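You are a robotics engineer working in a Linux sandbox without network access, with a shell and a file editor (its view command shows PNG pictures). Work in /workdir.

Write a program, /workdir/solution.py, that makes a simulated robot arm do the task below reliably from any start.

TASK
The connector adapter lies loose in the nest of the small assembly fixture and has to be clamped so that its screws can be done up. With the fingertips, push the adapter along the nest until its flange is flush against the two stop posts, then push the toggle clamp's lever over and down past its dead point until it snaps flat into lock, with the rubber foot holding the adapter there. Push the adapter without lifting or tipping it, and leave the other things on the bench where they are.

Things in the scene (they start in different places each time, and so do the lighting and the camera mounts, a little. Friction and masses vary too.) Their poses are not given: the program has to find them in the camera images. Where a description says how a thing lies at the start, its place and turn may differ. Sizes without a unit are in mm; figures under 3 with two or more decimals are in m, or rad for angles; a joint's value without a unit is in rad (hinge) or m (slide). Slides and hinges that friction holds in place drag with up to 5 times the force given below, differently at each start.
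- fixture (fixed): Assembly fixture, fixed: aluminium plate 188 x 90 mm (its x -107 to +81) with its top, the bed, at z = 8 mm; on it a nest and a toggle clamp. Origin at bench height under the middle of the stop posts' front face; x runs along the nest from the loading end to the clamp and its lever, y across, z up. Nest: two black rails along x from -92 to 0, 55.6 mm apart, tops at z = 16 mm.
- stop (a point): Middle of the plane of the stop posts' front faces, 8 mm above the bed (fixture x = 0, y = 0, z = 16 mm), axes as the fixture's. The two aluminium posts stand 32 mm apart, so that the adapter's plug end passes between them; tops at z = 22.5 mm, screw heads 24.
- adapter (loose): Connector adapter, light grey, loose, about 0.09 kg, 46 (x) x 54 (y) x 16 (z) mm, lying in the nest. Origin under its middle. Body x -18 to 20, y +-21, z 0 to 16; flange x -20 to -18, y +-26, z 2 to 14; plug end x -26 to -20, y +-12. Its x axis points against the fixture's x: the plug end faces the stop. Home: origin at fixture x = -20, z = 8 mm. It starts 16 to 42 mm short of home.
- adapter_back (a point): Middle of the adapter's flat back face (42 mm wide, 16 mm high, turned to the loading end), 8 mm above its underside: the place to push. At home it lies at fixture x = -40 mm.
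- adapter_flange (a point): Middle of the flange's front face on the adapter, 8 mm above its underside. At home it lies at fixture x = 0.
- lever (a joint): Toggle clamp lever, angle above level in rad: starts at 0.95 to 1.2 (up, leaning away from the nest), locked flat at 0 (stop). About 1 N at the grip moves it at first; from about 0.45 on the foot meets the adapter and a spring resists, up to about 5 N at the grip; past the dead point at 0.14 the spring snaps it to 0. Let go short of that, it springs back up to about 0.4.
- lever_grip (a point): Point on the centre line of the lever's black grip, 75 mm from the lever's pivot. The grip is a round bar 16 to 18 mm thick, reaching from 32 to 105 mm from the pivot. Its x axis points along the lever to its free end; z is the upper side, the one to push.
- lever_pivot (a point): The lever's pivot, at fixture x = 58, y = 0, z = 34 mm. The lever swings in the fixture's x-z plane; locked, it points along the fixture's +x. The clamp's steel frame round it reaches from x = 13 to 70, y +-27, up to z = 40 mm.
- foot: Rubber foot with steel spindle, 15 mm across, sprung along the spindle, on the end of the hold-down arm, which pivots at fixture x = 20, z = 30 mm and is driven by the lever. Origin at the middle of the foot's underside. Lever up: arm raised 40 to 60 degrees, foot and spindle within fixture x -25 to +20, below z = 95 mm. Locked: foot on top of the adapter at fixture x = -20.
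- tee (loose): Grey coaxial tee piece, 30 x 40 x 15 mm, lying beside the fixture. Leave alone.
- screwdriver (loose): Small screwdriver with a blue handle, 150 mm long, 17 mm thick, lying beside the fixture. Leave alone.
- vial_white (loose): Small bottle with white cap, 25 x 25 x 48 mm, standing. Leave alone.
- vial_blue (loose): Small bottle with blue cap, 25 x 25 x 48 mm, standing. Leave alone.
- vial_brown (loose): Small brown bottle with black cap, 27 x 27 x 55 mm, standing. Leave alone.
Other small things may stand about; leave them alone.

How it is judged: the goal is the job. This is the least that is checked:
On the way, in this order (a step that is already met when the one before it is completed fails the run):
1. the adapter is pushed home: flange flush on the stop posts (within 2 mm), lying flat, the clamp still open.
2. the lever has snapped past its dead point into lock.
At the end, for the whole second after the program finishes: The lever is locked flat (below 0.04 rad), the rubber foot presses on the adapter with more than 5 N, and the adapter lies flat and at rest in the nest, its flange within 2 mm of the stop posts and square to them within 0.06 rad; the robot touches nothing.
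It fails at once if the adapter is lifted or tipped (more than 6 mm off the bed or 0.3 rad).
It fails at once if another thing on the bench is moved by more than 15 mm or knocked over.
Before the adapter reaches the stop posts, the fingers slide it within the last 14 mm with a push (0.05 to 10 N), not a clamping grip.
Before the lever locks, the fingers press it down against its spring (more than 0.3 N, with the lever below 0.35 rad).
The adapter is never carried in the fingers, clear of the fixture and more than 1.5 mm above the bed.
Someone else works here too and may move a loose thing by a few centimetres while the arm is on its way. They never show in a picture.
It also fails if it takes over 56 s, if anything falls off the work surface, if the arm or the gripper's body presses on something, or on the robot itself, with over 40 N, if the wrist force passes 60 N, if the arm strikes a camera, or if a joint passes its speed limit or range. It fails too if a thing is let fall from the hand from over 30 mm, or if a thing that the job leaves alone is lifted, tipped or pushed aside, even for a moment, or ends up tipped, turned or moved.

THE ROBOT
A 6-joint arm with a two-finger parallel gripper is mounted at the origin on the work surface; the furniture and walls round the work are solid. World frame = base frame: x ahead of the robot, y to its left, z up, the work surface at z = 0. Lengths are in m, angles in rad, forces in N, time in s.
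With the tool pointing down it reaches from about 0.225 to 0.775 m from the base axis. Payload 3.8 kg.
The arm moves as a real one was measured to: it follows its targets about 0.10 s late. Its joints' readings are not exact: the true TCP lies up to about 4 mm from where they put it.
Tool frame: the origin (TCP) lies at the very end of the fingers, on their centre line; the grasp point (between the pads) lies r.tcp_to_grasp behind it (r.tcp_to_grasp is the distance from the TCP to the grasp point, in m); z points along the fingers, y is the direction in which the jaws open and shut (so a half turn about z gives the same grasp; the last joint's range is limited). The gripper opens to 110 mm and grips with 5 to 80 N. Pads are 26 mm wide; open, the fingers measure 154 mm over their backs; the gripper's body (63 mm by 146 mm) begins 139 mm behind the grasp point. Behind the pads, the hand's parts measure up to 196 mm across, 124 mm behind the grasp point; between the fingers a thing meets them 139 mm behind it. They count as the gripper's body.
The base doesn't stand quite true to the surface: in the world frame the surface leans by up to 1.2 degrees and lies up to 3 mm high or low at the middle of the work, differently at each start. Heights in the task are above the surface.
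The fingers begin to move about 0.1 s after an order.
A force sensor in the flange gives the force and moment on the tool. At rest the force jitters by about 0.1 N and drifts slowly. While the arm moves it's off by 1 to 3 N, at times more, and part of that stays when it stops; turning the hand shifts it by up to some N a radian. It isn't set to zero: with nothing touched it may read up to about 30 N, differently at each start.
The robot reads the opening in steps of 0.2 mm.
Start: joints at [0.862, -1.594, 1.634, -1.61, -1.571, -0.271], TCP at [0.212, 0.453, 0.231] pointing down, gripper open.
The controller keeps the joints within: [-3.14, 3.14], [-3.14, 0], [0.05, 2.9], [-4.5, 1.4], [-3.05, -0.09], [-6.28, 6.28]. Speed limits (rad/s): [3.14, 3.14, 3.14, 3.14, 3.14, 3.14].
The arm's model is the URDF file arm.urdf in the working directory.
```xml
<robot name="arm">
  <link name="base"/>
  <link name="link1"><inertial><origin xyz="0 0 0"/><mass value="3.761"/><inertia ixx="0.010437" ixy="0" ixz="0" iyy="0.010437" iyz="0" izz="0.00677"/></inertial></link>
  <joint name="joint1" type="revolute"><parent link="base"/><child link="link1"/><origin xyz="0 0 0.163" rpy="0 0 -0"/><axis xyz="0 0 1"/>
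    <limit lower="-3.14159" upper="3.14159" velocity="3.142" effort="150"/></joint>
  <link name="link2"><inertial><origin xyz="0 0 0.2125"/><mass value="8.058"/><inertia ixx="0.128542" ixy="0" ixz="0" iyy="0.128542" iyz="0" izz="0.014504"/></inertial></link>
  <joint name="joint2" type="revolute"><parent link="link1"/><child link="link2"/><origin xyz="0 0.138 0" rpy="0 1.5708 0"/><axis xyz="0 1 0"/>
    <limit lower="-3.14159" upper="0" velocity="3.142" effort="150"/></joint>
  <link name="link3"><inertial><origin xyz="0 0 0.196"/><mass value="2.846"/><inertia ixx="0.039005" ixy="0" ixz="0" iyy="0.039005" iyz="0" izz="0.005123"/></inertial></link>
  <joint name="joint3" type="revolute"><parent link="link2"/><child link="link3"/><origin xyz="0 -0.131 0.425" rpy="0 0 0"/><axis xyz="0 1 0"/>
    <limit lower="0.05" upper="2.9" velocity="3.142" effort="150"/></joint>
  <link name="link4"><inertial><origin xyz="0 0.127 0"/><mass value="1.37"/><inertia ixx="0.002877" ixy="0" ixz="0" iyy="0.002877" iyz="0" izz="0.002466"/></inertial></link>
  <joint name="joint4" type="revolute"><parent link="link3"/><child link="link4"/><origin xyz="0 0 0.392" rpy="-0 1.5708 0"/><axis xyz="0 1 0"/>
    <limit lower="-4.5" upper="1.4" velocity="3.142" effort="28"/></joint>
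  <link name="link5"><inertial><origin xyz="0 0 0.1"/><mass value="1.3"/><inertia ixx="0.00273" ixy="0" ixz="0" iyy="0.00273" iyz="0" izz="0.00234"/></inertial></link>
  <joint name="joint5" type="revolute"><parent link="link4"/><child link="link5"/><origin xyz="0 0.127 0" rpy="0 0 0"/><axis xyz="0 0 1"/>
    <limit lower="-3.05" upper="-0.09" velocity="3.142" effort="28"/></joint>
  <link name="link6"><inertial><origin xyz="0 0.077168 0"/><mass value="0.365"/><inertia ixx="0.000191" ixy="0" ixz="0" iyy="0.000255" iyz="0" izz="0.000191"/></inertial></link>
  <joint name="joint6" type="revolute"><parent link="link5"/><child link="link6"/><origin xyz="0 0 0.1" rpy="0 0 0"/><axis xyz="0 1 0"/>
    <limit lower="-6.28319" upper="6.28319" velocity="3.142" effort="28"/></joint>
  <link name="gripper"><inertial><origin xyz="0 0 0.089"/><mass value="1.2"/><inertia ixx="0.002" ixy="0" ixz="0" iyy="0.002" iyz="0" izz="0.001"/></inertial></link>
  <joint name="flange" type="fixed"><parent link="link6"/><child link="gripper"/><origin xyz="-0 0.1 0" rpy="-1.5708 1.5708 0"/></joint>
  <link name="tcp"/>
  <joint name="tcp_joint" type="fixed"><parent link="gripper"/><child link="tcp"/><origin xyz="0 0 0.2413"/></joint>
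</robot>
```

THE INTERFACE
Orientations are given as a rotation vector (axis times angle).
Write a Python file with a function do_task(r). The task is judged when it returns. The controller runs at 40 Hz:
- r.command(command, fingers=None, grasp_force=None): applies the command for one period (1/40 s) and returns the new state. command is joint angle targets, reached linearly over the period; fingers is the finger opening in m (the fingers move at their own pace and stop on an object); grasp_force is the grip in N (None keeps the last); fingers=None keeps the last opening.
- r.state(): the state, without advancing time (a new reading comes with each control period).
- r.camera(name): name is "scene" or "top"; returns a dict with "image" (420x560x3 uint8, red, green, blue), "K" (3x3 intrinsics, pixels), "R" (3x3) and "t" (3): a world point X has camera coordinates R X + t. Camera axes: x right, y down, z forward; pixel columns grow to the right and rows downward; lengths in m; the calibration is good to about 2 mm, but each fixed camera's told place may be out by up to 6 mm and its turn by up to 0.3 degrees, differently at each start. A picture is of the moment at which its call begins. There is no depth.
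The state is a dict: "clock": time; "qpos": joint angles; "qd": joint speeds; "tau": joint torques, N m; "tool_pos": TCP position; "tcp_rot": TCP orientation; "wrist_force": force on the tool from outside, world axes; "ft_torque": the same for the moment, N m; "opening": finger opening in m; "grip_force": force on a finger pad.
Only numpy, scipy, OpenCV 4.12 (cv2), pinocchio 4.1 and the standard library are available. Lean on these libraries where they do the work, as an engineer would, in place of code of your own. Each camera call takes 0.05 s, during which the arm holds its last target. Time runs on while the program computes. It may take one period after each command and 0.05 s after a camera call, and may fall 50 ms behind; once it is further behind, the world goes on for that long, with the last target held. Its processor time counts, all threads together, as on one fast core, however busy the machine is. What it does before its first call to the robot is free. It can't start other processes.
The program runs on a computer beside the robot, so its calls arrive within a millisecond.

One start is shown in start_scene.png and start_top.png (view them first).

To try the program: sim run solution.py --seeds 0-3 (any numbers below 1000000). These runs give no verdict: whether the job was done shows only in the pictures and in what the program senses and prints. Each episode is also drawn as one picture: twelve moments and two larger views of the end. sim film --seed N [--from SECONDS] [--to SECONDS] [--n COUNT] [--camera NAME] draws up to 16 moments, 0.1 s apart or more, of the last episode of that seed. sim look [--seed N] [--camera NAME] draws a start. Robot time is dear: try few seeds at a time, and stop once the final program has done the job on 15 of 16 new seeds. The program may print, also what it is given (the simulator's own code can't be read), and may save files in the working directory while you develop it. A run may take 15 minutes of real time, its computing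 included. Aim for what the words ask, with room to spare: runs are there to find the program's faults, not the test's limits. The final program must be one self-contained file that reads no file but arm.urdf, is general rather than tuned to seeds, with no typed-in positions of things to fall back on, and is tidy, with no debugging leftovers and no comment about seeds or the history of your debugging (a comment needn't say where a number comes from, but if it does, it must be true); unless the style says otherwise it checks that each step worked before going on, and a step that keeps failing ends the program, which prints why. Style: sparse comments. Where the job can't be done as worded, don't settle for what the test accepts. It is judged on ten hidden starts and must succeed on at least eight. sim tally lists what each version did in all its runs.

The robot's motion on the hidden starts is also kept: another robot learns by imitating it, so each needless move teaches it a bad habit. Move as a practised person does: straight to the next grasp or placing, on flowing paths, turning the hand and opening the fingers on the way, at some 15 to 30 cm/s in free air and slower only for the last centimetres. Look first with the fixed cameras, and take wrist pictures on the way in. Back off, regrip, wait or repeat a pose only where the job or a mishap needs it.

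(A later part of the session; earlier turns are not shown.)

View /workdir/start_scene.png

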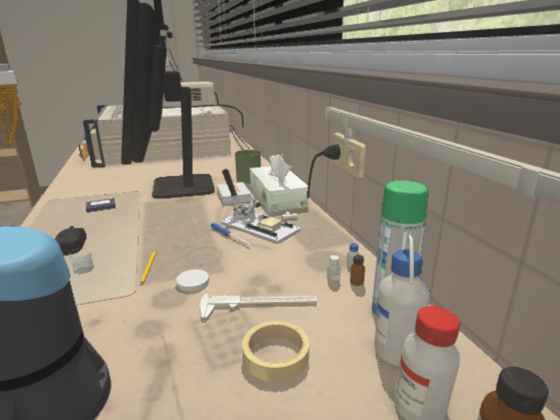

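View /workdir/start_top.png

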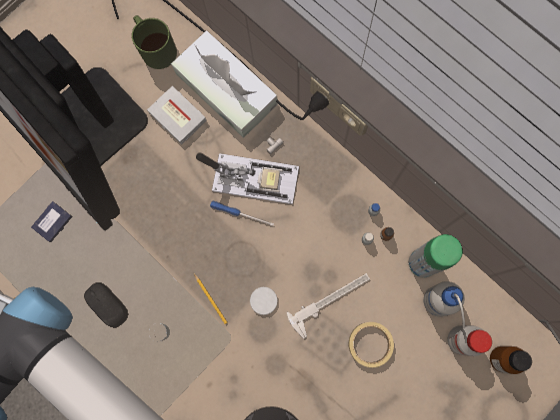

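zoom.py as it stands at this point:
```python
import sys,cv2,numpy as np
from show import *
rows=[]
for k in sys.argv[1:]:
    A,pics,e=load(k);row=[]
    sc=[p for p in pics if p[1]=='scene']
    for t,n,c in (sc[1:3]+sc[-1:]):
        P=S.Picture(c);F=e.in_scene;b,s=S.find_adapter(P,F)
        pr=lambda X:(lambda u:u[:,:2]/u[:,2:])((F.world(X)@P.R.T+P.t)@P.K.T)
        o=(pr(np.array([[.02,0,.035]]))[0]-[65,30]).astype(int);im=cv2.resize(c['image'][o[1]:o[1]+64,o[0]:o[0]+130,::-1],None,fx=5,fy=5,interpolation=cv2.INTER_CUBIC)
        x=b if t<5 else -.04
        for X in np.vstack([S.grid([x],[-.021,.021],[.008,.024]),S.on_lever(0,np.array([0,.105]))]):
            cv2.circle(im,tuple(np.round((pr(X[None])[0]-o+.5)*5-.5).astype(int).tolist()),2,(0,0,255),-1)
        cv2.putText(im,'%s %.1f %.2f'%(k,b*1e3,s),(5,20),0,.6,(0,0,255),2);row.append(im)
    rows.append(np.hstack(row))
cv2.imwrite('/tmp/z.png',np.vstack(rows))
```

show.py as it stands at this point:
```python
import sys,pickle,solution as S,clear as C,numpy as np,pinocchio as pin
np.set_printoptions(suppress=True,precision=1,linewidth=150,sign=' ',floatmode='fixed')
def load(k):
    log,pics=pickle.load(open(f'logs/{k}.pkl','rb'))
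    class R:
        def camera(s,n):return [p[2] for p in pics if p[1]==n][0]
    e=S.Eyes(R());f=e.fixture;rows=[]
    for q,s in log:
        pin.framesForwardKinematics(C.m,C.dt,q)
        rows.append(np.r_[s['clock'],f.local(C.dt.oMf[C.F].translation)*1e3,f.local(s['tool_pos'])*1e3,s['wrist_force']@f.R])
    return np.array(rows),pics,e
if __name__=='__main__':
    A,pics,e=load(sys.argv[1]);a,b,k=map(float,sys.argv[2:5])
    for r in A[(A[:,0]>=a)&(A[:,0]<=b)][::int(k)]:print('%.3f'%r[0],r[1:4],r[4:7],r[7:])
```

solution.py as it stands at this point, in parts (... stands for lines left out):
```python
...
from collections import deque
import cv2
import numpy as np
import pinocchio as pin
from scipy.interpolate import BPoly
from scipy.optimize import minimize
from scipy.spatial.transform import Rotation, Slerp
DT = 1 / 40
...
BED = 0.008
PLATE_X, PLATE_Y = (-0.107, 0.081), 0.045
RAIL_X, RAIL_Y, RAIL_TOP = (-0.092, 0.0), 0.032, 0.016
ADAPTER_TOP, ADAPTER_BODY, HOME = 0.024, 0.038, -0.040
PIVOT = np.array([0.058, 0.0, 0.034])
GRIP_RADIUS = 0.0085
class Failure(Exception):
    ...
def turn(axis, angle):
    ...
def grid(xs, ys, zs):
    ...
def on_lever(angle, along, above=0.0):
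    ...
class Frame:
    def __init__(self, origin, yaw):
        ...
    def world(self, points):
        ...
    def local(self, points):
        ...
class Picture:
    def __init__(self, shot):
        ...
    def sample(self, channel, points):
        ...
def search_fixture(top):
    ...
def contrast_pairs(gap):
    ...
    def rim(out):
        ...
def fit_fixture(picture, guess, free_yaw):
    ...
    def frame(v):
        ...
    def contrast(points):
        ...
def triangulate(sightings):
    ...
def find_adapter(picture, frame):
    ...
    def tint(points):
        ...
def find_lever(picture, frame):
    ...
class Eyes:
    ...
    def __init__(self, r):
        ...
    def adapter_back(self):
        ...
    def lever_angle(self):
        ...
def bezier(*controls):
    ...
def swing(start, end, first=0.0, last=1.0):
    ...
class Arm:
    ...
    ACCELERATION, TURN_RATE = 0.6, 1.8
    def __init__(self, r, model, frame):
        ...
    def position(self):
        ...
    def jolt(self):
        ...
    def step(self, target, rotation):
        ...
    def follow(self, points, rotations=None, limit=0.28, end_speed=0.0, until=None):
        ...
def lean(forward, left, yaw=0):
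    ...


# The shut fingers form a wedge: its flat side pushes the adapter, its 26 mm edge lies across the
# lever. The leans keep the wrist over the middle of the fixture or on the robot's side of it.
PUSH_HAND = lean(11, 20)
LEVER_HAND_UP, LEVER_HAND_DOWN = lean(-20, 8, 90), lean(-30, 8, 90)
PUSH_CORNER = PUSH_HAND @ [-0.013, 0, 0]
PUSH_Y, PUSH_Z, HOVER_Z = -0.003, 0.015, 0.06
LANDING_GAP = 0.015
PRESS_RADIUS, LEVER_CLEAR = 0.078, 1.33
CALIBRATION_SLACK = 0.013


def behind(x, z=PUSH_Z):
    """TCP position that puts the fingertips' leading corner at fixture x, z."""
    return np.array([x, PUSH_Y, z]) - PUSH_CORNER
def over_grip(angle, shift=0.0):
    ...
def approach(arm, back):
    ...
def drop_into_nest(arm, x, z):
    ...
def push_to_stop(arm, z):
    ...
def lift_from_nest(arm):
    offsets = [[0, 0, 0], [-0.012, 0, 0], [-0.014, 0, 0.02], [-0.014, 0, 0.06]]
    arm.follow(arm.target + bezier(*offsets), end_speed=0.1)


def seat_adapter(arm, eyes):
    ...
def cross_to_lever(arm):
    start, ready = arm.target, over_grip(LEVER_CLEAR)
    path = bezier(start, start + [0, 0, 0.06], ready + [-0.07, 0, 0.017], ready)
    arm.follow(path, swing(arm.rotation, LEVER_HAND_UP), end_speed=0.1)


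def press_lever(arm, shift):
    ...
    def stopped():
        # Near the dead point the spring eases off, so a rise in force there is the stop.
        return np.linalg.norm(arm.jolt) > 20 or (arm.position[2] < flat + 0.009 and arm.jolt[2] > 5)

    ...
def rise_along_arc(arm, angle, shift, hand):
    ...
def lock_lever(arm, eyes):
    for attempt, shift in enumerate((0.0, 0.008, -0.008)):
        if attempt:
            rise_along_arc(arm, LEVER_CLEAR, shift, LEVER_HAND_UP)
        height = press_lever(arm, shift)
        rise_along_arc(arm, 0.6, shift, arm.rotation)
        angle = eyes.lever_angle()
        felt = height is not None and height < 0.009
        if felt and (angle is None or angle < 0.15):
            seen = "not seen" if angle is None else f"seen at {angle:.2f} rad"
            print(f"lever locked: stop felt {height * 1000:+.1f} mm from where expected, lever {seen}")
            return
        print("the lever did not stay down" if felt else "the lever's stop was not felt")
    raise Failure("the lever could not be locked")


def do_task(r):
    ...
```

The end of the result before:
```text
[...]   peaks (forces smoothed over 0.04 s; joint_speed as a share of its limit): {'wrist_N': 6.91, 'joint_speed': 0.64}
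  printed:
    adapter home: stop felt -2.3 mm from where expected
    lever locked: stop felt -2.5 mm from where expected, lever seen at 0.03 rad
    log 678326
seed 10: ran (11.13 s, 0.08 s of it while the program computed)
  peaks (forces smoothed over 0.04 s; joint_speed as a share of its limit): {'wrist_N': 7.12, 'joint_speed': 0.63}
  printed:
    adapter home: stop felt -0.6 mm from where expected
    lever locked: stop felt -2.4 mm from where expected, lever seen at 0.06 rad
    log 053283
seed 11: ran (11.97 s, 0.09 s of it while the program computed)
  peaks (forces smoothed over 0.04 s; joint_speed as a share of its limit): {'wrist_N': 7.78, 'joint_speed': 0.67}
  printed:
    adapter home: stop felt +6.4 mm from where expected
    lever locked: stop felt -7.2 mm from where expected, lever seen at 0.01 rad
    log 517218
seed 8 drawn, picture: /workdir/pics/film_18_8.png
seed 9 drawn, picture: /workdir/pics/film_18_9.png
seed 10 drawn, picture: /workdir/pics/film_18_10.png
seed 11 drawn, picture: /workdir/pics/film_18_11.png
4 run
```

```bash
cd /workdir; python3 zoom.py 075400 678326 053283 517218; cat > plot.py <<'E'
import sys,cv2
from show import *
ims=[]
for k in sys.argv[1:]:
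    A,pics,e=load(k);im=np.full((300,1800,3),255,'u1');X=A[:,0]*160
    sc=[p for p in pics if p[1]=='scene'];print(k,e.first_back,e.nest_in_view,[(round(p[0],2),round(S.find_adapter(S.Picture(p[2]),e.in_scene)[0]*1e3,1)) for p in sc],np.round(S.find_lever(S.Picture(sc[-1][2]),e.in_scene),2).tolist())
    for f in range(-10,15,5):cv2.line(im,(0,180-f*12),(1800,180-f*12),(220,)*3)
    for t in range(12):cv2.line(im,(t*160,0),(t*160,300),(220,)*3)
    F=A[:,7:]-A[np.searchsorted(A[:,0],3.6),7:];v=np.linalg.norm(np.gradient(A[:,4:7],A[:,0],axis=0),axis=1)
    for y,c in((180-F[:,0]*12,(0,0,255)),(180-F[:,1]*12,(0,160,0)),(180-F[:,2]*12,(255,0,0)),(299-v,(0,0,0))):
        cv2.polylines(im,[np.c_[X,y].astype(np.int32)],False,c)
    ims.append(im)
cv2.imwrite('/tmp/p.png',np.vstack(ims))
E
python3 plot.py 075400 678326 053283 517218
```

View /tmp/z.png

View /tmp/p.png

View /workdir/pics/film_18_8.png

```text
075400 -0.059999999999999956 True [(0.1, np.float64(-61.5)), (2.88, np.float64(-60.5)), (5.7, np.float64(-41.5)), (9.47, np.float64(-40.5))] [0.01, 0.53]
678326 -0.06449999999999996 True [(0.1, np.float64(-64.5)), (3.43, np.float64(-64.0)), (5.98, np.float64(-41.0)), (9.63, np.float64(-41.0))] [0.03, 0.75]
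053283 -0.06849999999999996 True [(0.1, np.float64(-66.5)), (3.38, np.float64(-67.0)), (6.13, np.float64(-39.0)), (9.78, np.float64(-38.5))] [0.06, 0.56]
517218 -0.07799999999999997 True [(0.1, np.float64(-76.0)), (3.27, np.float64(-76.0)), (6.72, np.float64(-39.5)), (10.62, np.float64(-39.5))] [0.01, 0.68]
```

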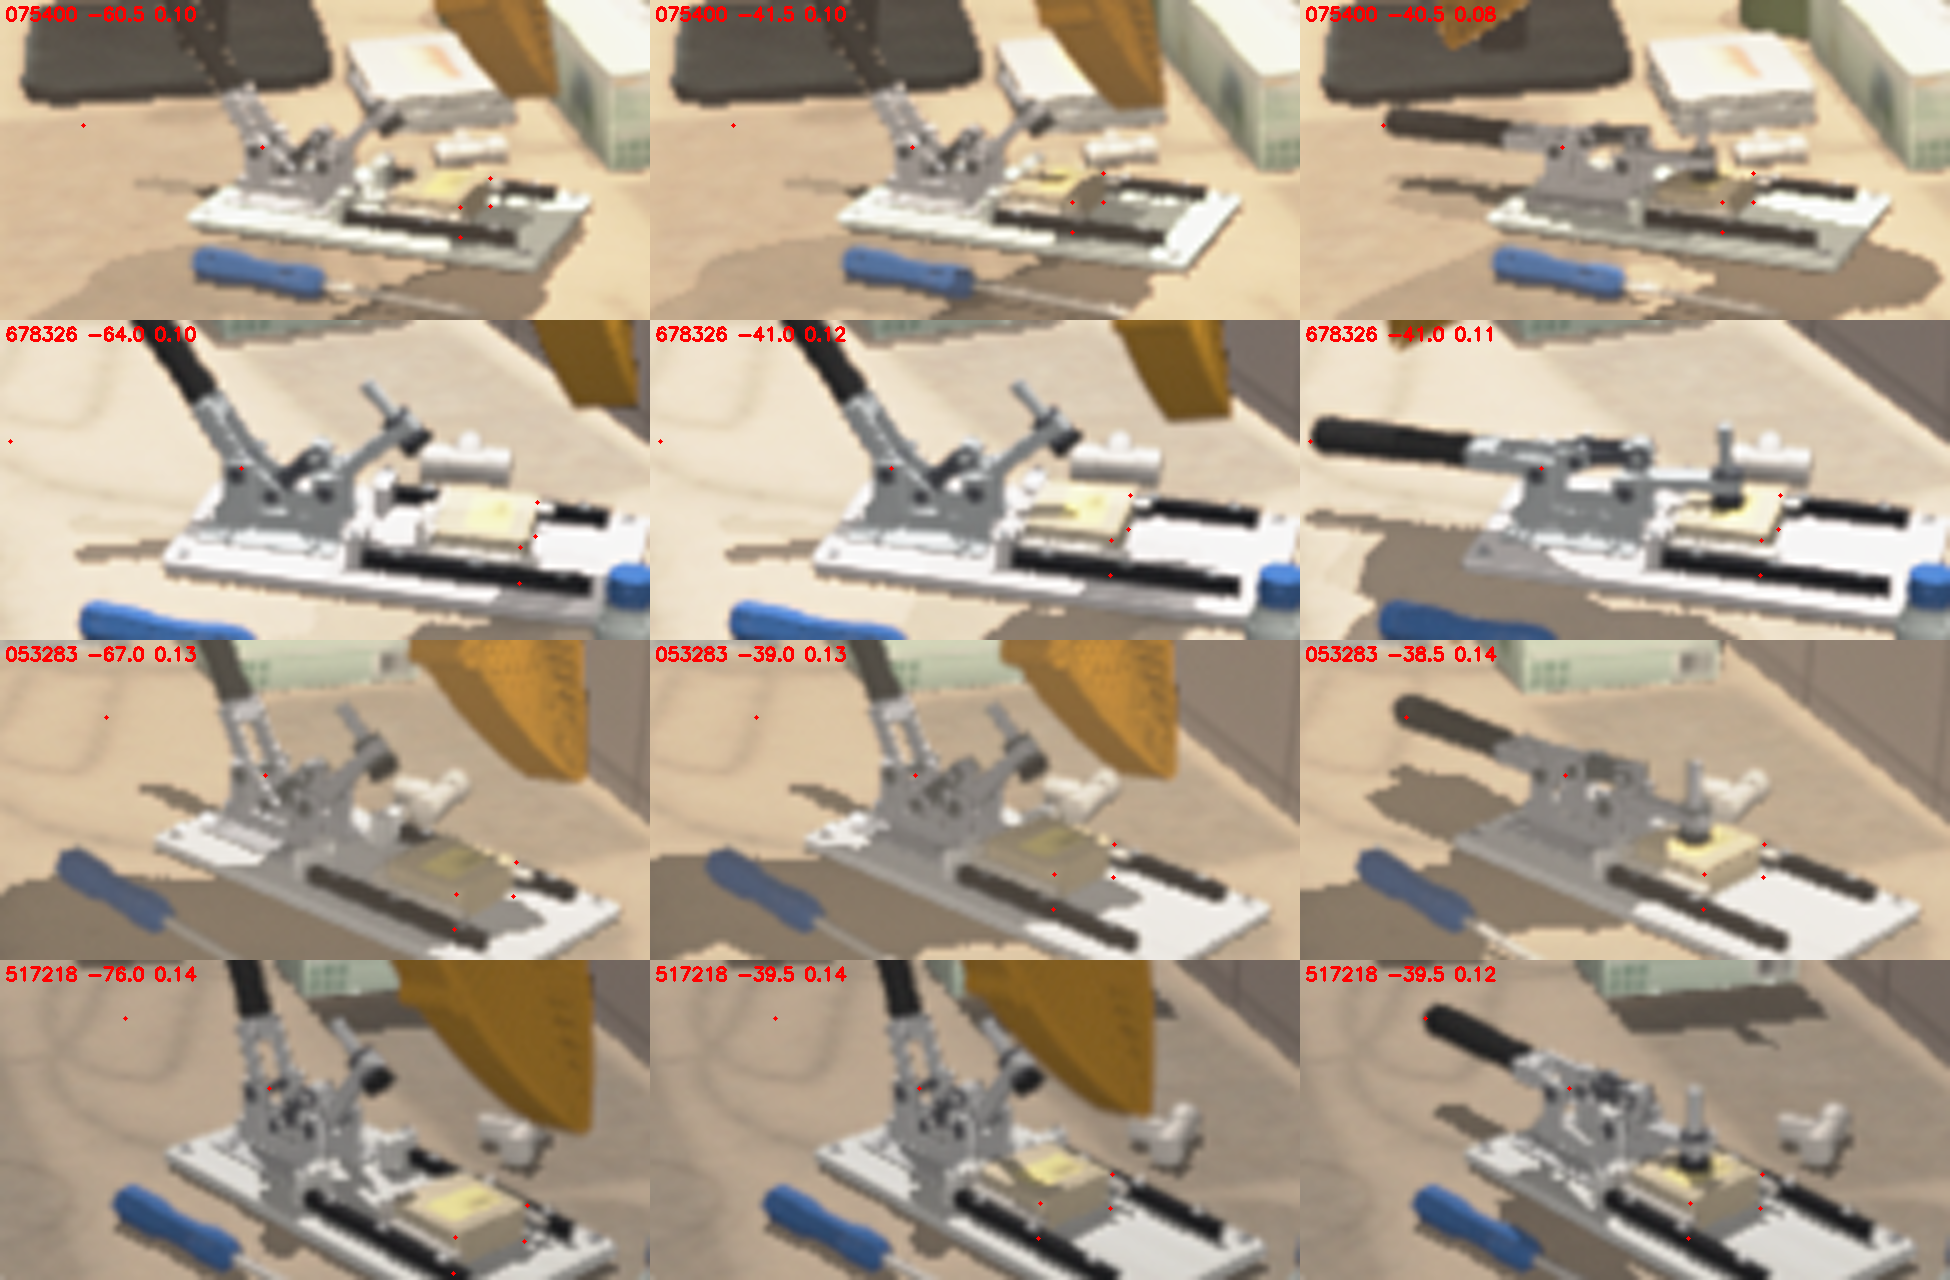

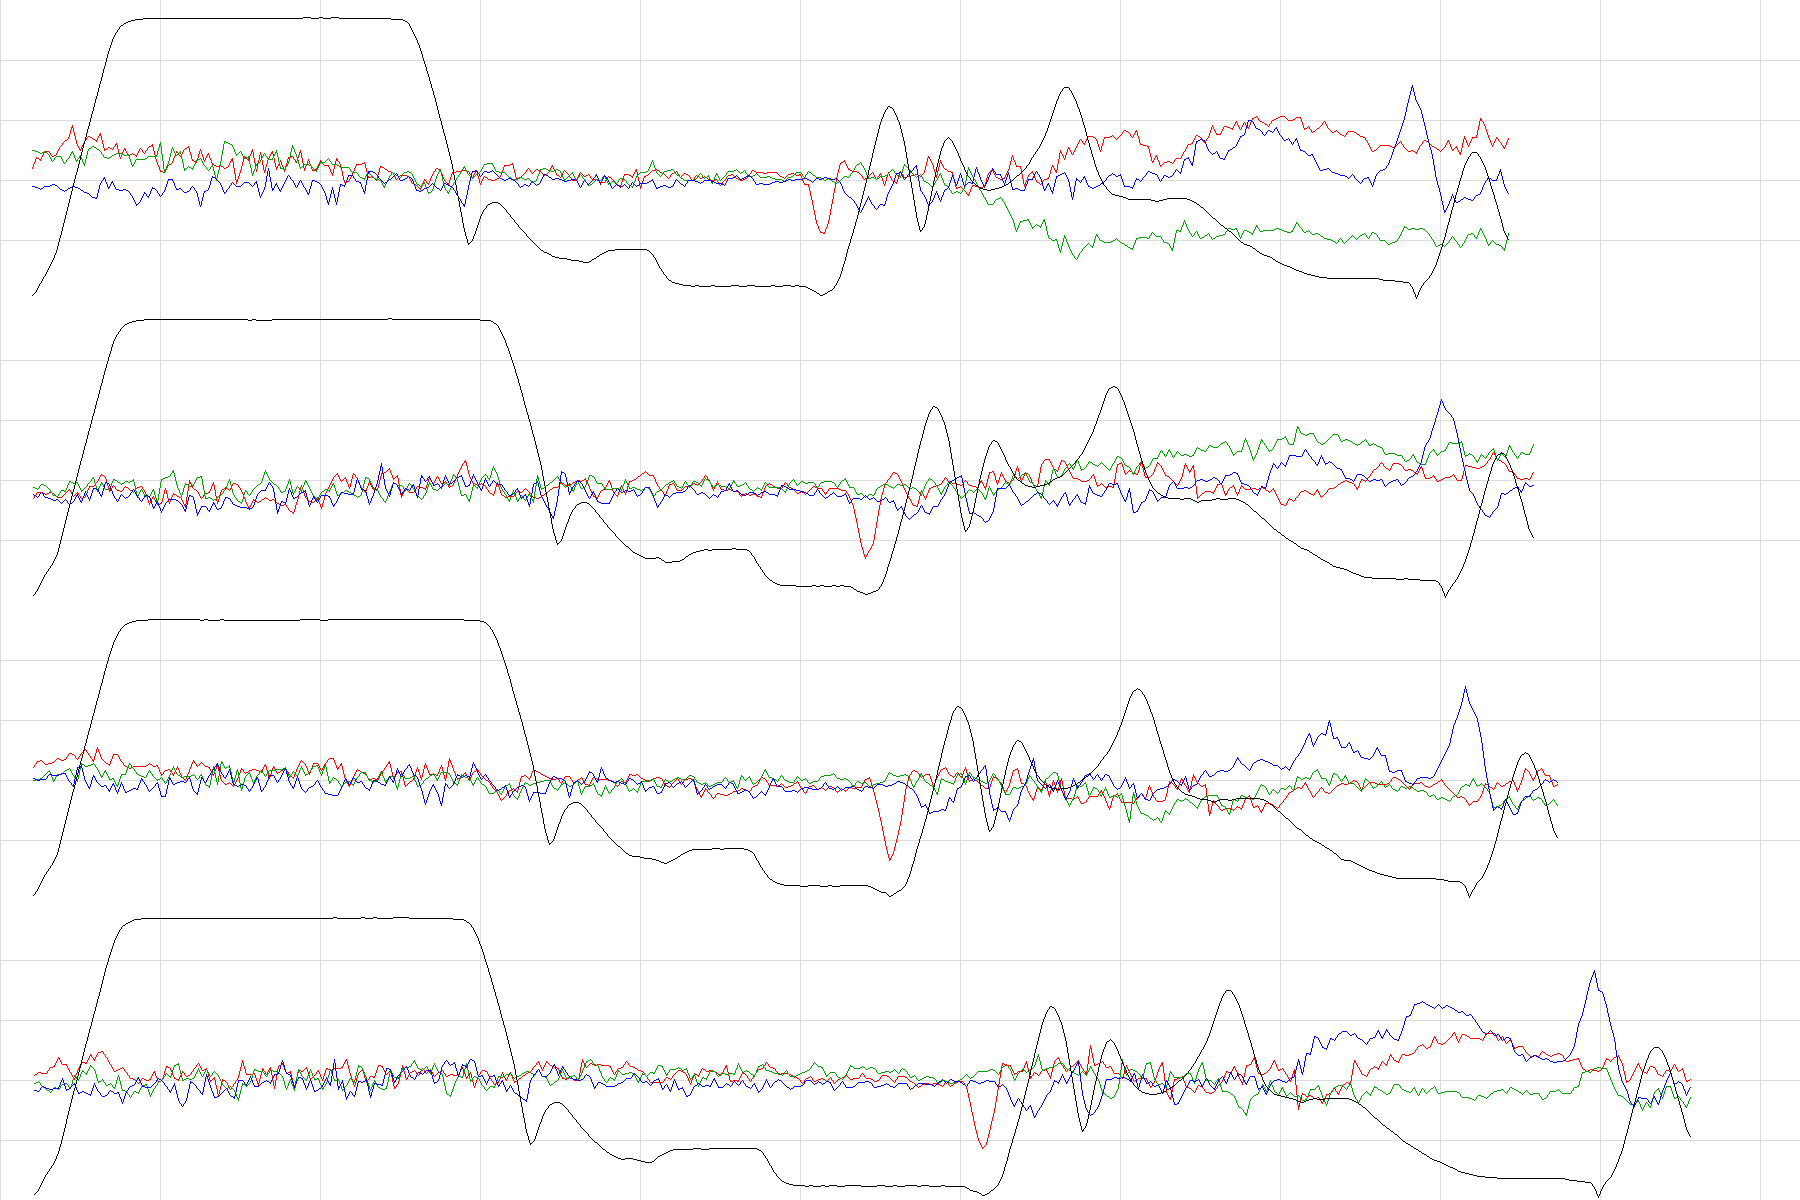

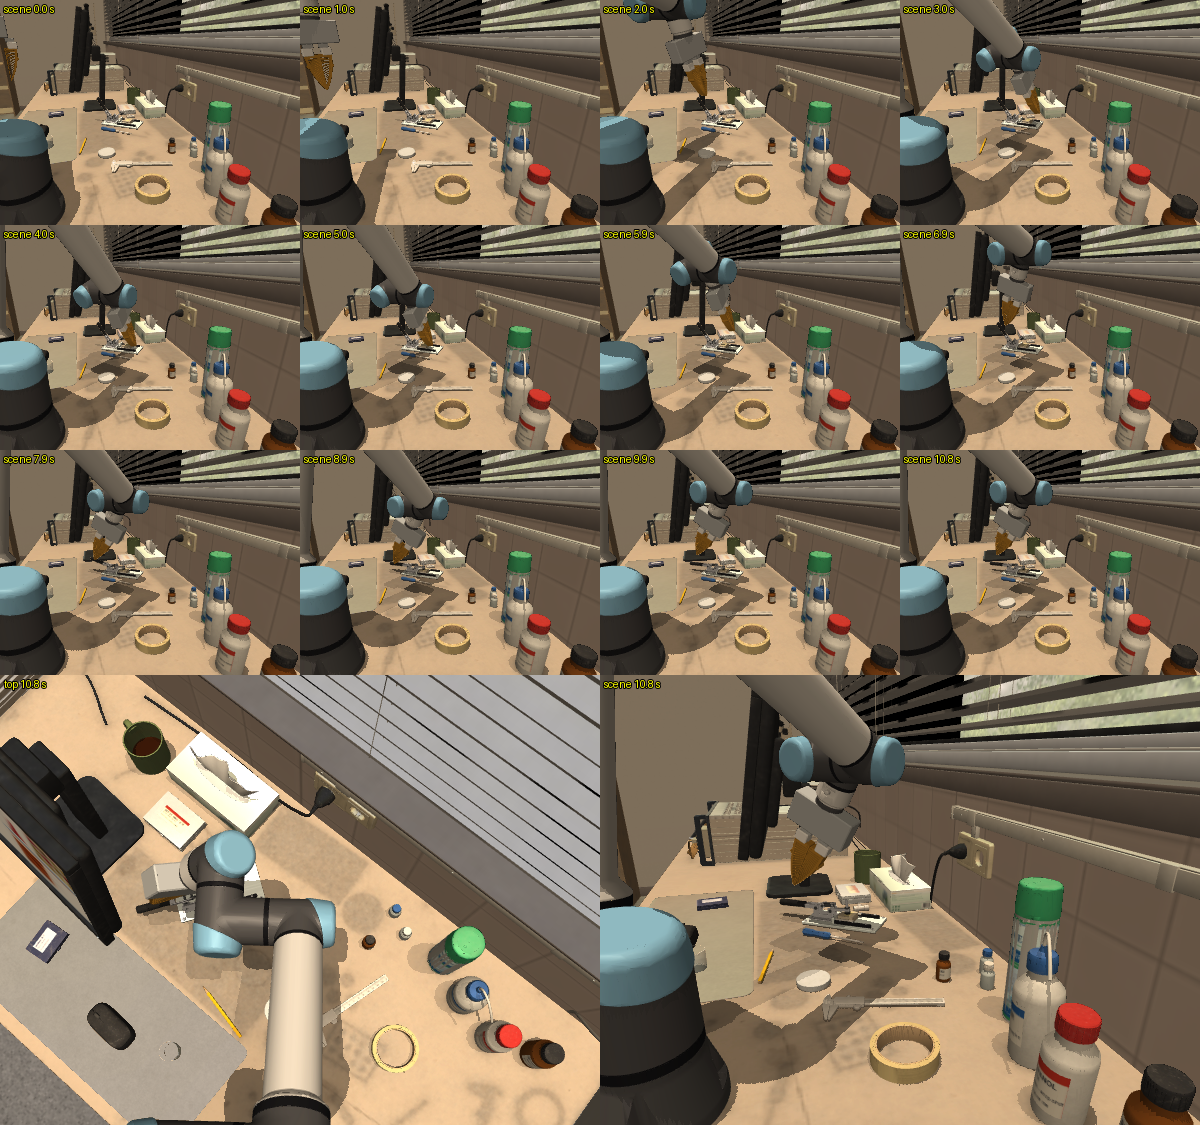

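```bash
cd /workdir; python3 - <<'E'
t=open('tail.py').read()
t=t.replace('0.6, 1.8','0.6, 2.0').replace('-0.003, 0.015, 0.06','-0.003, 0.014, 0.06')
t=t.replace('bezier(*offsets), end_speed=0.1)','bezier(*offsets), limit=0.15, end_speed=0.15)')
t=t.replace('swing(arm.rotation, LEVER_HAND_UP), end_speed=0.1)','swing(arm.rotation, LEVER_HAND_UP), limit=0.15, end_speed=0.1)')
a=t.index('        felt = height');b=t.index('    raise Failure("the lever could')
t=t[:a]+'''        felt = "not felt" if height is None else f"felt {height * 1000:+.1f} mm from where expected"
        seen = "not seen" if angle is None else f"seen at {angle:.2f} rad"
        if angle is None:
            locked = height is not None and height < LEVER_STOP_ZONE
        else:
            locked = angle < 0.14
        print(f"lever {'locked' if locked else 'not locked'}: stop {felt}, lever {seen}")
        if locked:
            return
'''+t[b:]
t=t.replace('flat + 0.009','flat + LEVER_STOP_ZONE').replace('PRESS_RADIUS, LEVER_CLEAR = 0.078, 1.33','PRESS_RADIUS, LEVER_CLEAR, LEVER_STOP_ZONE = 0.078, 1.33, 0.008')
open('tail.py','w').write(t)
E
cat head.py tail.py > solution.py; cat solution.py wrap.py > dev.py; python3 dry.py | tail -14
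cat > inj.py <<'E'

_ab=Eyes.adapter_back;_n=[0]
def _fake(s):
    _n[0]+=1;b=_ab(s);return b+.028 if _n[0]==1 else b
Eyes.adapter_back=_fake
_pl=press_lever;_cl=cross_to_lever;_m=[0]
def cross_to_lever(arm):
    o=arm.frame.origin.copy();arm.frame.origin=arm.frame.world([0,.026,0]);arm.target=arm.target-[0,.026,0];arm.o=o;_cl(arm)
_ra=rise_along_arc
def rise_along_arc(arm,angle,shift,hand):
    if angle>1 and not _m[0]:
        _m[0]=1;_ra(arm,angle,0,hand);arm.frame.origin=arm.o;arm.target=arm.target+[0,.026,0];arm.follow(bezier(arm.target,over_grip(angle,shift)))
    else:_ra(arm,angle,shift,hand)
E
cat solution.py inj.py wrap.py > fault.py; sim run fault.py --seeds 5
```

```text
mon (19, 4.9, array([0.56, 0.14, 0.  ]), 68)
foot (0, 5.05, array([ 0.39, -0.03,  0.  ]), 68)
lever (25, 6.75, array([ 0.39, -0.03,  0.  ]), 68)
can (52, 6.6, array([ 0.49, -0.13,  0.  ]), 108)
sill (12, 6.9, array([0.66, 0.04, 0.  ]), 108)
plug (4, 3.5, array([0.66, 0.04, 0.  ]), 108)
tissue (8, 5.5, array([0.66, 0.04, 0.  ]), 108)
mon2 (31, 8.5, array([0.56, 0.14, 0.  ]), 68)
trunk (18, 3.15, array([ 0.57, -0.04,  0.  ]), 108)
wall (34, 3.95, array([ 0.49, -0.13,  0.  ]), 108)
sock (25, 3.6, array([ 0.57, -0.04,  0.  ]), 108)
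2.5680286880963266 8.975 9.725 [-0.33022294 -1.92178935  1.52568285 -2.70991903 -1.64749179 -3.70352936] [ 0.86072193 -1.13624036  2.03530758 -1.61022183 -1.05001783 -0.27229493] adapter home: stop felt +0.1 mm from where expected
lever locked: stop felt -0.6 mm from where expected, lever seen at 0.00 rad

seed 5: ran (17.66 s, 0.08 s of it while the program computed)
  peaks (forces smoothed over 0.04 s; joint_speed as a share of its limit): {'wrist_N': 15.68, 'joint_speed': 0.74}
  printed:
    the fingers met something on the way down
    adapter home: stop felt +1.9 mm from where expected
    lever not locked: stop not felt, lever seen at 1.05 rad
    lever locked: stop felt -2.4 mm from where expected, lever seen at 0.04 rad
    log 303274
seed 5 drawn, picture: /workdir/pics/film_19_5.png
1 run
```

View /workdir/pics/film_19_5.png

```bash
cd /workdir; cat solution.py; sim run solution.py --seeds 100-107
```

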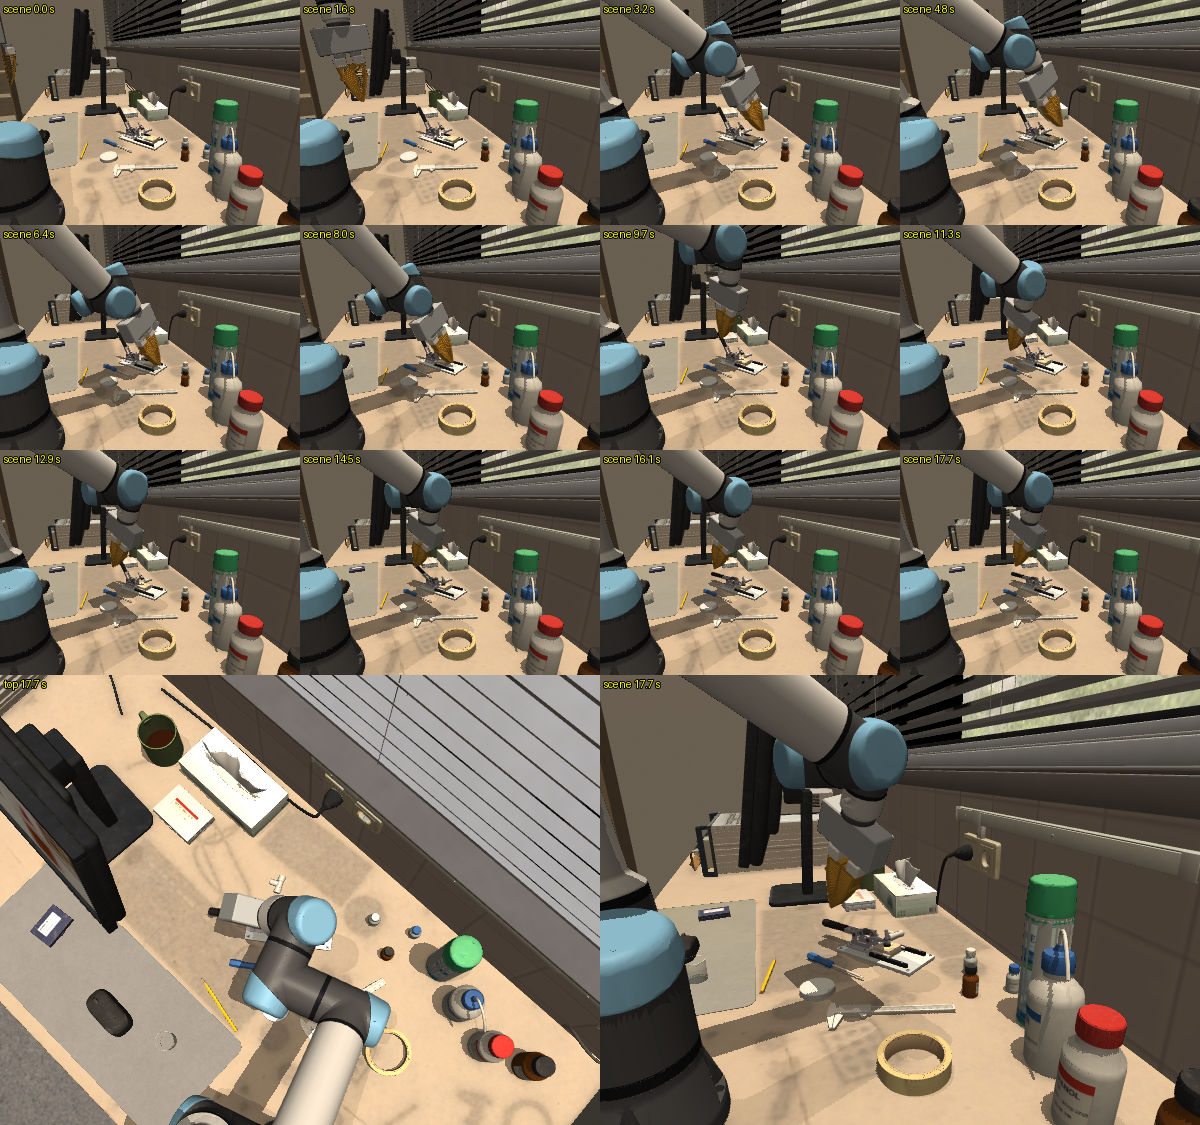

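```text
"""Push the adapter home against the stop posts, then lock the toggle clamp."""
from collections import deque

import cv2
import numpy as np
import pinocchio as pin
from scipy.interpolate import BPoly
from scipy.optimize import minimize
from scipy.spatial.transform import Rotation, Slerp

DT = 1 / 40

# Fixture frame, metres.
BED = 0.008
PLATE_X, PLATE_Y = (-0.107, 0.081), 0.045
RAIL_X, RAIL_Y, RAIL_TOP = (-0.092, 0.0), 0.032, 0.016
ADAPTER_TOP, ADAPTER_BODY, HOME = 0.024, 0.038, -0.040
PIVOT = np.array([0.058, 0.0, 0.034])
GRIP_RADIUS = 0.0085


class Failure(Exception):
    pass


def turn(axis, angle):
    return Rotation.from_euler(axis, angle).as_matrix()


def grid(xs, ys, zs):
    return np.stack(np.meshgrid(xs, ys, zs, indexing="ij"), -1).reshape(-1, 3)


def on_lever(angle, along, above=0.0):
    c, s = np.cos(angle), np.sin(angle)
    return PIVOT + np.stack(np.broadcast_arrays(along * c - above * s, 0.0, along * s + above * c), -1)


class Frame:
    def __init__(self, origin, yaw):
        self.origin, self.yaw, self.R = np.asarray(origin, float), yaw, turn("z", yaw)

    def world(self, points):
        return np.asarray(points) @ self.R.T + self.origin

    def local(self, points):
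        return (points - self.origin) @ self.R


# ---------------------------------------------------------------- seeing

class Picture:
    def __init__(self, shot):
        self.K, self.R, self.t = shot["K"], shot["R"], shot["t"]
        self.centre = -self.R.T @ self.t
        rgb = shot["image"].astype(np.float32)
        self.blue = cv2.GaussianBlur(rgb[..., 2], (0, 0), 0.7)
        self.yellow = ((rgb[..., 1] - rgb[..., 2]) / (rgb[..., 1] + 20)).clip(-0.05, 0.3)

    def sample(self, channel, points):
        pixel = (points @ self.R.T + self.t) @ self.K.T
        pixel = (pixel[..., :2] / pixel[..., 2:]).astype(np.float32)
        values = cv2.remap(channel, pixel.reshape(-1, *pixel.shape[-2:]), None,
                           cv2.INTER_LINEAR, borderMode=cv2.BORDER_REPLICATE)
        return values.reshape(points.shape[:-1])


def search_fixture(top):
    """Best match of a bright plate with two black rails in a plan view of the bench."""
    step, half, middle = 0.004, 32, np.mean(PLATE_X)
    xs, ys = np.arange(0.1, 0.9, step), np.arange(-0.55, 0.55, step)
    plan = top.sample(top.blue, grid(xs, ys, [BED]).reshape(len(xs), len(ys), 3))
    span = np.arange(-half, half + 1) * step
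    patch = grid(span, span, [0.0]).reshape(len(span), len(span), 3)
    matches = []
    for yaw in np.radians(np.arange(0, 360, 5)):
        x, y, _ = np.moveaxis(patch @ turn("z", yaw), -1, 0)
        outside = np.maximum(abs(x) - np.ptp(PLATE_X) / 2, abs(y) - PLATE_Y)
        x = x + middle
        rails = (x > RAIL_X[0]) & (x < RAIL_X[1]) & (abs(abs(y) - RAIL_Y) < 0.004)
        bare = (outside < 0) & ~rails & ((abs(y) > 0.027) | (x < -0.085))
        bench = (outside > 0) & (outside < 0.012)
        template = bare / bare.sum() - 0.6 * bench / bench.sum() - 0.4 * rails / rails.sum()
        score = cv2.matchTemplate(plan, template.astype(np.float32), cv2.TM_CCORR)
        i, j = np.unravel_index(score.argmax(), score.shape)
        matches.append((score[i, j], xs[i + half], ys[j + half], yaw))
    _, x, y, yaw = max(matches)
    return Frame(Frame([x, y, 0], yaw).world([-middle, 0, 0]), yaw)


def contrast_pairs(gap):
    """Pairs of fixture points, the first brighter than the second, along the plate's rim and rails."""
    def rim(out):
        sides = grid(np.linspace(-0.1, 0.07, 30), [-PLATE_Y - out, PLATE_Y + out], [BED])
        ends = grid([PLATE_X[0] - out, PLATE_X[1] + out], np.linspace(-0.04, 0.04, 24), [BED])
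        return np.vstack([sides, ends])

    xs = np.linspace(-0.087, -0.005, 20)
    beside = grid(xs, [-0.041, 0.041], [BED])
    rails = grid(xs, [-RAIL_Y, RAIL_Y], [RAIL_TOP - 0.002])
    return np.stack([np.vstack([rim(-gap), beside]), np.vstack([rim(gap), rails])])


def fit_fixture(picture, guess, free_yaw):
    """The fixture as this camera sees it, at the guess's height, and the contrast of the fit."""
    pairs = contrast_pairs(0.0025)

    def frame(v):
        return Frame(guess.world([v[0], v[1], 0]), guess.yaw + free_yaw * v[2] * 10)

    def contrast(points):
        values = picture.sample(picture.blue, points)
        bright, dark = values[..., 0, :], values[..., 1, :]
        return np.tanh(4 * (bright - dark) / (bright + dark + 1)).mean(-1)

    shifts = grid(np.arange(-0.016, 0.017, 0.002), np.arange(-0.03, 0.031, 0.002), [0.0])
    best = shifts[contrast(guess.world(pairs + shifts[:, None, None])).argmax()]
    fit = minimize(lambda v: -contrast(frame(v).world(pairs)), best, method="Nelder-Mead",
                   options=dict(initial_simplex=best + 0.002 * np.eye(4, 3), xatol=1e-4, fatol=1e-3))
    return frame(fit.x), -fit.fun


def triangulate(sightings):
    """Weighted meeting point of the cameras' sight lines and the bench plane."""
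    weight = np.diag([0, 0, 0.002 ** -2])
    total = np.zeros(3)
    for picture, frame, spread in sightings:
        ray = frame.origin - picture.centre
        across = (np.eye(3) - np.outer(ray, ray) / (ray @ ray)) / spread ** 2
        weight += across
        total += across @ frame.origin
    return np.linalg.solve(weight, total)


def find_adapter(picture, frame):
    """Fixture x of the adapter's back face, from its tint against the bare metal, and the contrast."""
    ys = np.linspace(-0.012, 0.012, 7)
    body = grid(np.linspace(0.001, ADAPTER_BODY - 0.001, 19), ys, [ADAPTER_TOP])
    back = grid([0.001], ys, [0.012, 0.016, 0.020])
    bed = grid([-0.002, -0.004, -0.006], ys, [BED])
    xs = np.arange(-0.104, HOME + 0.008, 0.0005)
    shifts = grid(xs, [0.0], [0.0])[:, None]

    def tint(points):
        return picture.sample(picture.yellow, frame.world(points + shifts)).mean(1)

    score = 0.6 * tint(body) + 0.4 * tint(back) - tint(bed)
    return xs[score.argmax()], score.max()


def find_lever(picture, frame):
    """Lever angle at which a dark bar shows best against what lies beside it, and the contrast."""
    angles = np.arange(-0.1, 1.3, 0.01)
    bar = frame.world(on_lever(angles[:, None], np.linspace(0.045, 0.1, 12)))
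    side = np.cross(bar[:, -1:] - bar[:, :1], bar - picture.centre)
    side *= 1.6 * GRIP_RADIUS / np.linalg.norm(side, axis=-1, keepdims=True)
    dark, left, right = (picture.sample(picture.blue, bar + k * side) for k in (0, -1, 1))
    score = (1 - 2 * (dark + 10) / (left + right + 20)).clip(0).mean(1)
    return angles[score.argmax()], score.max()


class Eyes:
    """Keeps the fixture's pose as each camera sees it, so that a camera's own error cancels."""

    def __init__(self, r):
        self.r = r
        top, scene = Picture(r.camera("top")), Picture(r.camera("scene"))
        in_top, contrast = fit_fixture(top, search_fixture(top), free_yaw=True)
        if contrast < 0.4:
            raise Failure("the fixture is not to be seen")
        self.in_scene, _ = fit_fixture(scene, in_top, free_yaw=False)
        origin = triangulate([(top, in_top, 0.004), (scene, self.in_scene, 0.003)])
        self.fixture = Frame(origin, in_top.yaw)
        self.first_back, contrast = find_adapter(top, in_top)
        if contrast < 0.05:
            raise Failure("the adapter is not to be seen in the nest")
        self.nest_in_view = abs(find_adapter(scene, self.in_scene)[0] - self.first_back) < 0.005

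    def adapter_back(self):
        if not self.nest_in_view:
            return None
        back, contrast = find_adapter(Picture(self.r.camera("scene")), self.in_scene)
        return back if contrast > 0.06 else None

    def lever_angle(self):
        angle, contrast = find_lever(Picture(self.r.camera("scene")), self.in_scene)
        return angle if contrast > 0.2 else None


# ---------------------------------------------------------------- moving

def bezier(*controls):
    return BPoly(np.array(controls, float)[:, None], [0, 1])(np.linspace(0, 1, 200))


def swing(start, end, first=0.0, last=1.0):
    """Orientations along a curve, turning smoothly between two fractions of it."""
    u = ((np.linspace(0, 1, 200) - first) / (last - first)).clip(0, 1)
    return Slerp([0, 1], Rotation.from_matrix([start, end]))(u * u * (3 - 2 * u))


class Arm:
    """Moves the TCP along paths given in the fixture's frame."""
    ACCELERATION, TURN_RATE = 0.6, 2.0

    def __init__(self, r, model, frame):
        self.r, self.model, self.data, self.frame = r, model, model.createData(), frame
        self.tcp = model.getFrameId("tcp")
        self.state = r.state()
        self.q = self.state["qpos"]
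        self.target = self.position
        self.rotation = frame.R.T @ Rotation.from_rotvec(self.state["tcp_rot"]).as_matrix()
        self.speed = 0.0
        self.forces = deque(maxlen=20)

    @property
    def position(self):
        return self.frame.local(self.state["tool_pos"])

    @property
    def jolt(self):
        """Recent rise in force; the sensor's zero wanders too much for absolute readings."""
        forces = np.array(self.forces)
        return forces[-1] - np.median(forces[:8], axis=0)

    def step(self, target, rotation):
        p, R = self.frame.world(target), self.frame.R @ rotation
        for _ in range(3):
            J = pin.computeFrameJacobian(self.model, self.data, self.q, self.tcp, pin.LOCAL_WORLD_ALIGNED)
            pose = pin.updateFramePlacement(self.model, self.data, self.tcp)
            error = np.r_[p - pose.translation, pin.log3(R @ pose.rotation.T)]
            self.q = self.q + np.linalg.solve(J, error)
        self.target, self.rotation = target, rotation
        self.state = self.r.command(self.q, fingers=0.002, grasp_force=40)
        self.forces.append(self.state["wrist_force"] @ self.frame.R)

    def follow(self, points, rotations=None, limit=0.28, end_speed=0.0, until=None):
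        """Runs along the path within a speed limit (one, or one per point); True if `until` stopped it."""
        if rotations is None:
            rotations = swing(self.rotation, self.rotation)
        ds = np.linalg.norm(np.diff(points, axis=0), axis=1) + 1e-9
        turned = (rotations[1:] * rotations[:-1].inv()).magnitude() + 1e-12
        v = np.minimum(limit, np.r_[np.inf, self.TURN_RATE * ds / turned])
        v[0], v[-1] = self.speed, end_speed
        for i in range(len(ds)):
            v[i + 1] = min(v[i + 1], np.sqrt(v[i] ** 2 + 2 * self.ACCELERATION * ds[i]))
        for i in reversed(range(len(ds))):
            v[i] = min(v[i], np.sqrt(v[i + 1] ** 2 + 2 * self.ACCELERATION * ds[i]))
        times = np.r_[0, np.cumsum(2 * ds / (v[1:] + v[:-1]))]
        ticks = np.linspace(0, times[-1], max(round(times[-1] / DT), 1) + 1)[1:]
        targets = np.column_stack([np.interp(ticks, times, column) for column in points.T])
        for target, rotation in zip(targets, Slerp(times, rotations)(ticks).as_matrix()):
            self.step(target, rotation)
            if until and until():
                self.speed = 0.0
                self.step(self.position, rotation)
                return True
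        self.speed = end_speed
        return False


# ---------------------------------------------------------------- the job

def lean(forward, left, yaw=0):
    """Hand pointing down, its wrist leant (in degrees) towards the fixture's +x and +y."""
    angles = np.radians([yaw, -left, forward])
    return turn("zxy", angles) @ np.diag([-1.0, 1.0, -1.0])


# The shut fingers form a wedge: its flat side pushes the adapter, its 26 mm edge lies across the
# lever. The leans keep the wrist over the middle of the fixture or on the robot's side of it.
PUSH_HAND = lean(11, 20)
LEVER_HAND_UP, LEVER_HAND_DOWN = lean(-20, 8, 90), lean(-30, 8, 90)
PUSH_CORNER = PUSH_HAND @ [-0.013, 0, 0]
PUSH_Y, PUSH_Z, HOVER_Z = -0.003, 0.014, 0.06
LANDING_GAP = 0.015
PRESS_RADIUS, LEVER_CLEAR, LEVER_STOP_ZONE = 0.078, 1.33, 0.008
CALIBRATION_SLACK = 0.013


def behind(x, z=PUSH_Z):
    """TCP position that puts the fingertips' leading corner at fixture x, z."""
    return np.array([x, PUSH_Y, z]) - PUSH_CORNER


def over_grip(angle, shift=0.0):
    return on_lever(angle, PRESS_RADIUS, GRIP_RADIUS) + np.multiply.outer(shift, [0, 1, 0])


def approach(arm, back):
    start, hover = arm.target, behind(back - LANDING_GAP, HOVER_Z)
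    base = arm.frame.local(np.array([0, 0, start[2]]))
    # Swing round with the arm drawn in, as tall things stand further out.
    inward = 0.55 * start + 0.15 * hover + 0.3 * base
    above = hover + [0, 0, 0.1]
    path = bezier(start, inward, above + 0.25 * (base - above), above, hover)
    arm.follow(path, swing(arm.rotation, PUSH_HAND, last=0.85), end_speed=0.08)


def drop_into_nest(arm, x, z):
    """True if the fingertips got down to height z without meeting anything."""
    path = bezier(arm.target, behind(x, 0.05), behind(x, 0.03), behind(x, z), behind(x, z), behind(x + 0.006, z))
    limit = np.interp(path[:, 2] - path[-1, 2], [0.008, 0.03], [0.04, 0.1])
    return not arm.follow(path, limit=limit, end_speed=0.04, until=lambda: arm.jolt[2] > 6)


def push_to_stop(arm, z):
    """How far past the expected place the push was stopped, or None if nothing stopped it."""
    path = bezier(arm.target, behind(HOME + CALIBRATION_SLACK + 0.002, z))
    limit = np.where(path[:, 0] < behind(HOME - 0.010)[0], 0.05, 0.013)
    if arm.follow(path, limit=limit, until=lambda: arm.jolt[0] < -4):
        return arm.position[0] - behind(HOME)[0]
    return None


def lift_from_nest(arm):
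    offsets = [[0, 0, 0], [-0.012, 0, 0], [-0.014, 0, 0.02], [-0.014, 0, 0.06]]
    arm.follow(arm.target + bezier(*offsets), limit=0.15, end_speed=0.15)


def seat_adapter(arm, eyes):
    back, z = eyes.adapter_back(), PUSH_Z
    for attempt in range(3):
        x = (eyes.first_back if back is None else back) - LANDING_GAP - 0.006 * attempt
        landed = drop_into_nest(arm, x, z)
        past = push_to_stop(arm, z) if landed else None
        lift_from_nest(arm)
        back = eyes.adapter_back()
        if not landed:
            problem, z = "the fingers met something on the way down", z + 0.002
        elif past is None:
            problem, z = "no stop was felt", z - 0.003
        elif past < -CALIBRATION_SLACK or (back is not None and back < HOME - 0.007):
            problem = "the adapter stopped short of the posts"
        else:
            print(f"adapter home: stop felt {past * 1000:+.1f} mm from where expected")
            return
        print(problem)
        arm.speed = 0.0
    raise Failure(f"the adapter could not be pushed home: {problem}")


def cross_to_lever(arm):
    start, ready = arm.target, over_grip(LEVER_CLEAR)
    path = bezier(start, start + [0, 0, 0.06], ready + [-0.07, 0, 0.017], ready)
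    arm.follow(path, swing(arm.rotation, LEVER_HAND_UP), limit=0.15, end_speed=0.1)


def press_lever(arm, shift):
    """Follows the grip down to its stop; height above the expected stop, or None if none was felt."""
    flat = over_grip(0.0)[2]
    angles = np.linspace(LEVER_CLEAR, -CALIBRATION_SLACK / PRESS_RADIUS, 200)
    limit = np.interp(angles, [0.08, 0.25, 0.6], [0.02, 0.05, 0.1])

    def stopped():
        # Near the dead point the spring eases off, so a rise in force there is the stop.
        return np.linalg.norm(arm.jolt) > 20 or (arm.position[2] < flat + LEVER_STOP_ZONE and arm.jolt[2] > 5)

    if arm.follow(over_grip(angles, shift), swing(arm.rotation, LEVER_HAND_DOWN, last=0.75), limit, until=stopped):
        return arm.position[2] - flat
    return None


def rise_along_arc(arm, angle, shift, hand):
    x, _, z = arm.target - PIVOT
    now = np.arctan2(z, x) - np.arctan2(GRIP_RADIUS, PRESS_RADIUS)
    path = over_grip(np.linspace(now, max(angle, now + 0.05), 200), np.linspace(arm.target[1], shift, 200))
    arm.follow(path, swing(arm.rotation, hand), limit=0.16)


def lock_lever(arm, eyes):
    for attempt, shift in enumerate((0.0, 0.008, -0.008)):
        if attempt:
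            rise_along_arc(arm, LEVER_CLEAR, shift, LEVER_HAND_UP)
        height = press_lever(arm, shift)
        rise_along_arc(arm, 0.6, shift, arm.rotation)
        angle = eyes.lever_angle()
        felt = "not felt" if height is None else f"felt {height * 1000:+.1f} mm from where expected"
        seen = "not seen" if angle is None else f"seen at {angle:.2f} rad"
        if angle is None:
            locked = height is not None and height < LEVER_STOP_ZONE
        else:
            locked = angle < 0.14
        print(f"lever {'locked' if locked else 'not locked'}: stop {felt}, lever {seen}")
        if locked:
            return
    raise Failure("the lever could not be locked")


def do_task(r):
    model = pin.buildModelFromUrdf("arm.urdf")
    try:
        eyes = Eyes(r)
        arm = Arm(r, model, eyes.fixture)
        approach(arm, eyes.first_back)
        seat_adapter(arm, eyes)
        cross_to_lever(arm)
        lock_lever(arm, eyes)
    except Failure as failure:
        print(f"stopped: {failure}")
seed 100: ran (11.42 s)
  peaks (forces smoothed over 0.04 s; joint_speed as a share of its limit): {'wrist_N': 7.06, 'joint_speed': 0.7}
  printed:
    adapter home: stop felt +7.5 mm from where expected
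    lever locked: stop felt -6.6 mm from where expected, lever seen at 0.01 rad
seed 101: ran (11.17 s)
  peaks (forces smoothed over 0.04 s; joint_speed as a share of its limit): {'wrist_N': 7.17, 'joint_speed': 0.71}
  printed:
    adapter home: stop felt -2.2 mm from where expected
    lever locked: stop felt -6.2 mm from where expected, lever seen at 0.01 rad
seed 102: ran (10.02 s, 0.05 s of it while the program computed)
  peaks (forces smoothed over 0.04 s; joint_speed as a share of its limit): {'wrist_N': 5.51, 'joint_speed': 0.69}
  printed:
    adapter home: stop felt -4.7 mm from where expected
    lever locked: stop felt +0.2 mm from where expected, lever seen at 0.05 rad
seed 103: ran (10.27 s)
  peaks (forces smoothed over 0.04 s; joint_speed as a share of its limit): {'wrist_N': 6.38, 'joint_speed': 0.69}
  printed:
    adapter home: stop felt -3.8 mm from where expected
    lever locked: stop felt -2.9 mm from where expected, lever seen at 0.01 rad
seed 104: ran (11.2 s)
  peaks (forces smoothed over 0.04 s; joint_speed as a share of its limit): {'wrist_N': 8.28, 'joint_speed': 0.72}
  printed:
    adapter home: stop felt +2.8 mm from where expected
    lever locked: stop felt -3.6 mm from where expected, lever seen at 0.02 rad
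seed 105: ran (10.75 s, 0.05 s of it while the program computed)
  peaks (forces smoothed over 0.04 s; joint_speed as a share of its limit): {'wrist_N': 6.94, 'joint_speed': 0.68}
  printed:
    adapter home: stop felt -5.8 mm from where expected
    lever locked: stop felt -1.3 mm from where expected, lever seen at 0.02 rad
seed 106: ran (10.55 s)
  peaks (forces smoothed over 0.04 s; joint_speed as a share of its limit): {'wrist_N': 6.67, 'joint_speed': 0.71}
  printed:
    adapter home: stop felt +1.4 mm from where expected
    lever locked: stop felt -1.8 mm from where expected, lever seen at 0.08 rad
seed 107: ran (11.3 s, 0.05 s of it while the program computed)
  peaks (forces smoothed over 0.04 s; joint_speed as a share of its limit): {'wrist_N': 5.63, 'joint_speed': 0.71}
  printed:
    adapter home: stop felt +4.1 mm from where expected
    lever locked: stop felt -4.0 mm from where expected, lever seen at 0.01 rad
seed 100 drawn, picture: /workdir/pics/film_27_100.png
seed 101 drawn, picture: /workdir/pics/film_27_101.png
seed 102 drawn, picture: /workdir/pics/film_27_102.png
seed 103 drawn, picture: /workdir/pics/film_27_103.png
seed 104 drawn, picture: /workdir/pics/film_27_104.png
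seed 105 drawn, picture: /workdir/pics/film_27_105.png
seed 106 drawn, picture: /workdir/pics/film_27_106.png
seed 107 drawn, picture: /workdir/pics/film_27_107.png
8 run
```

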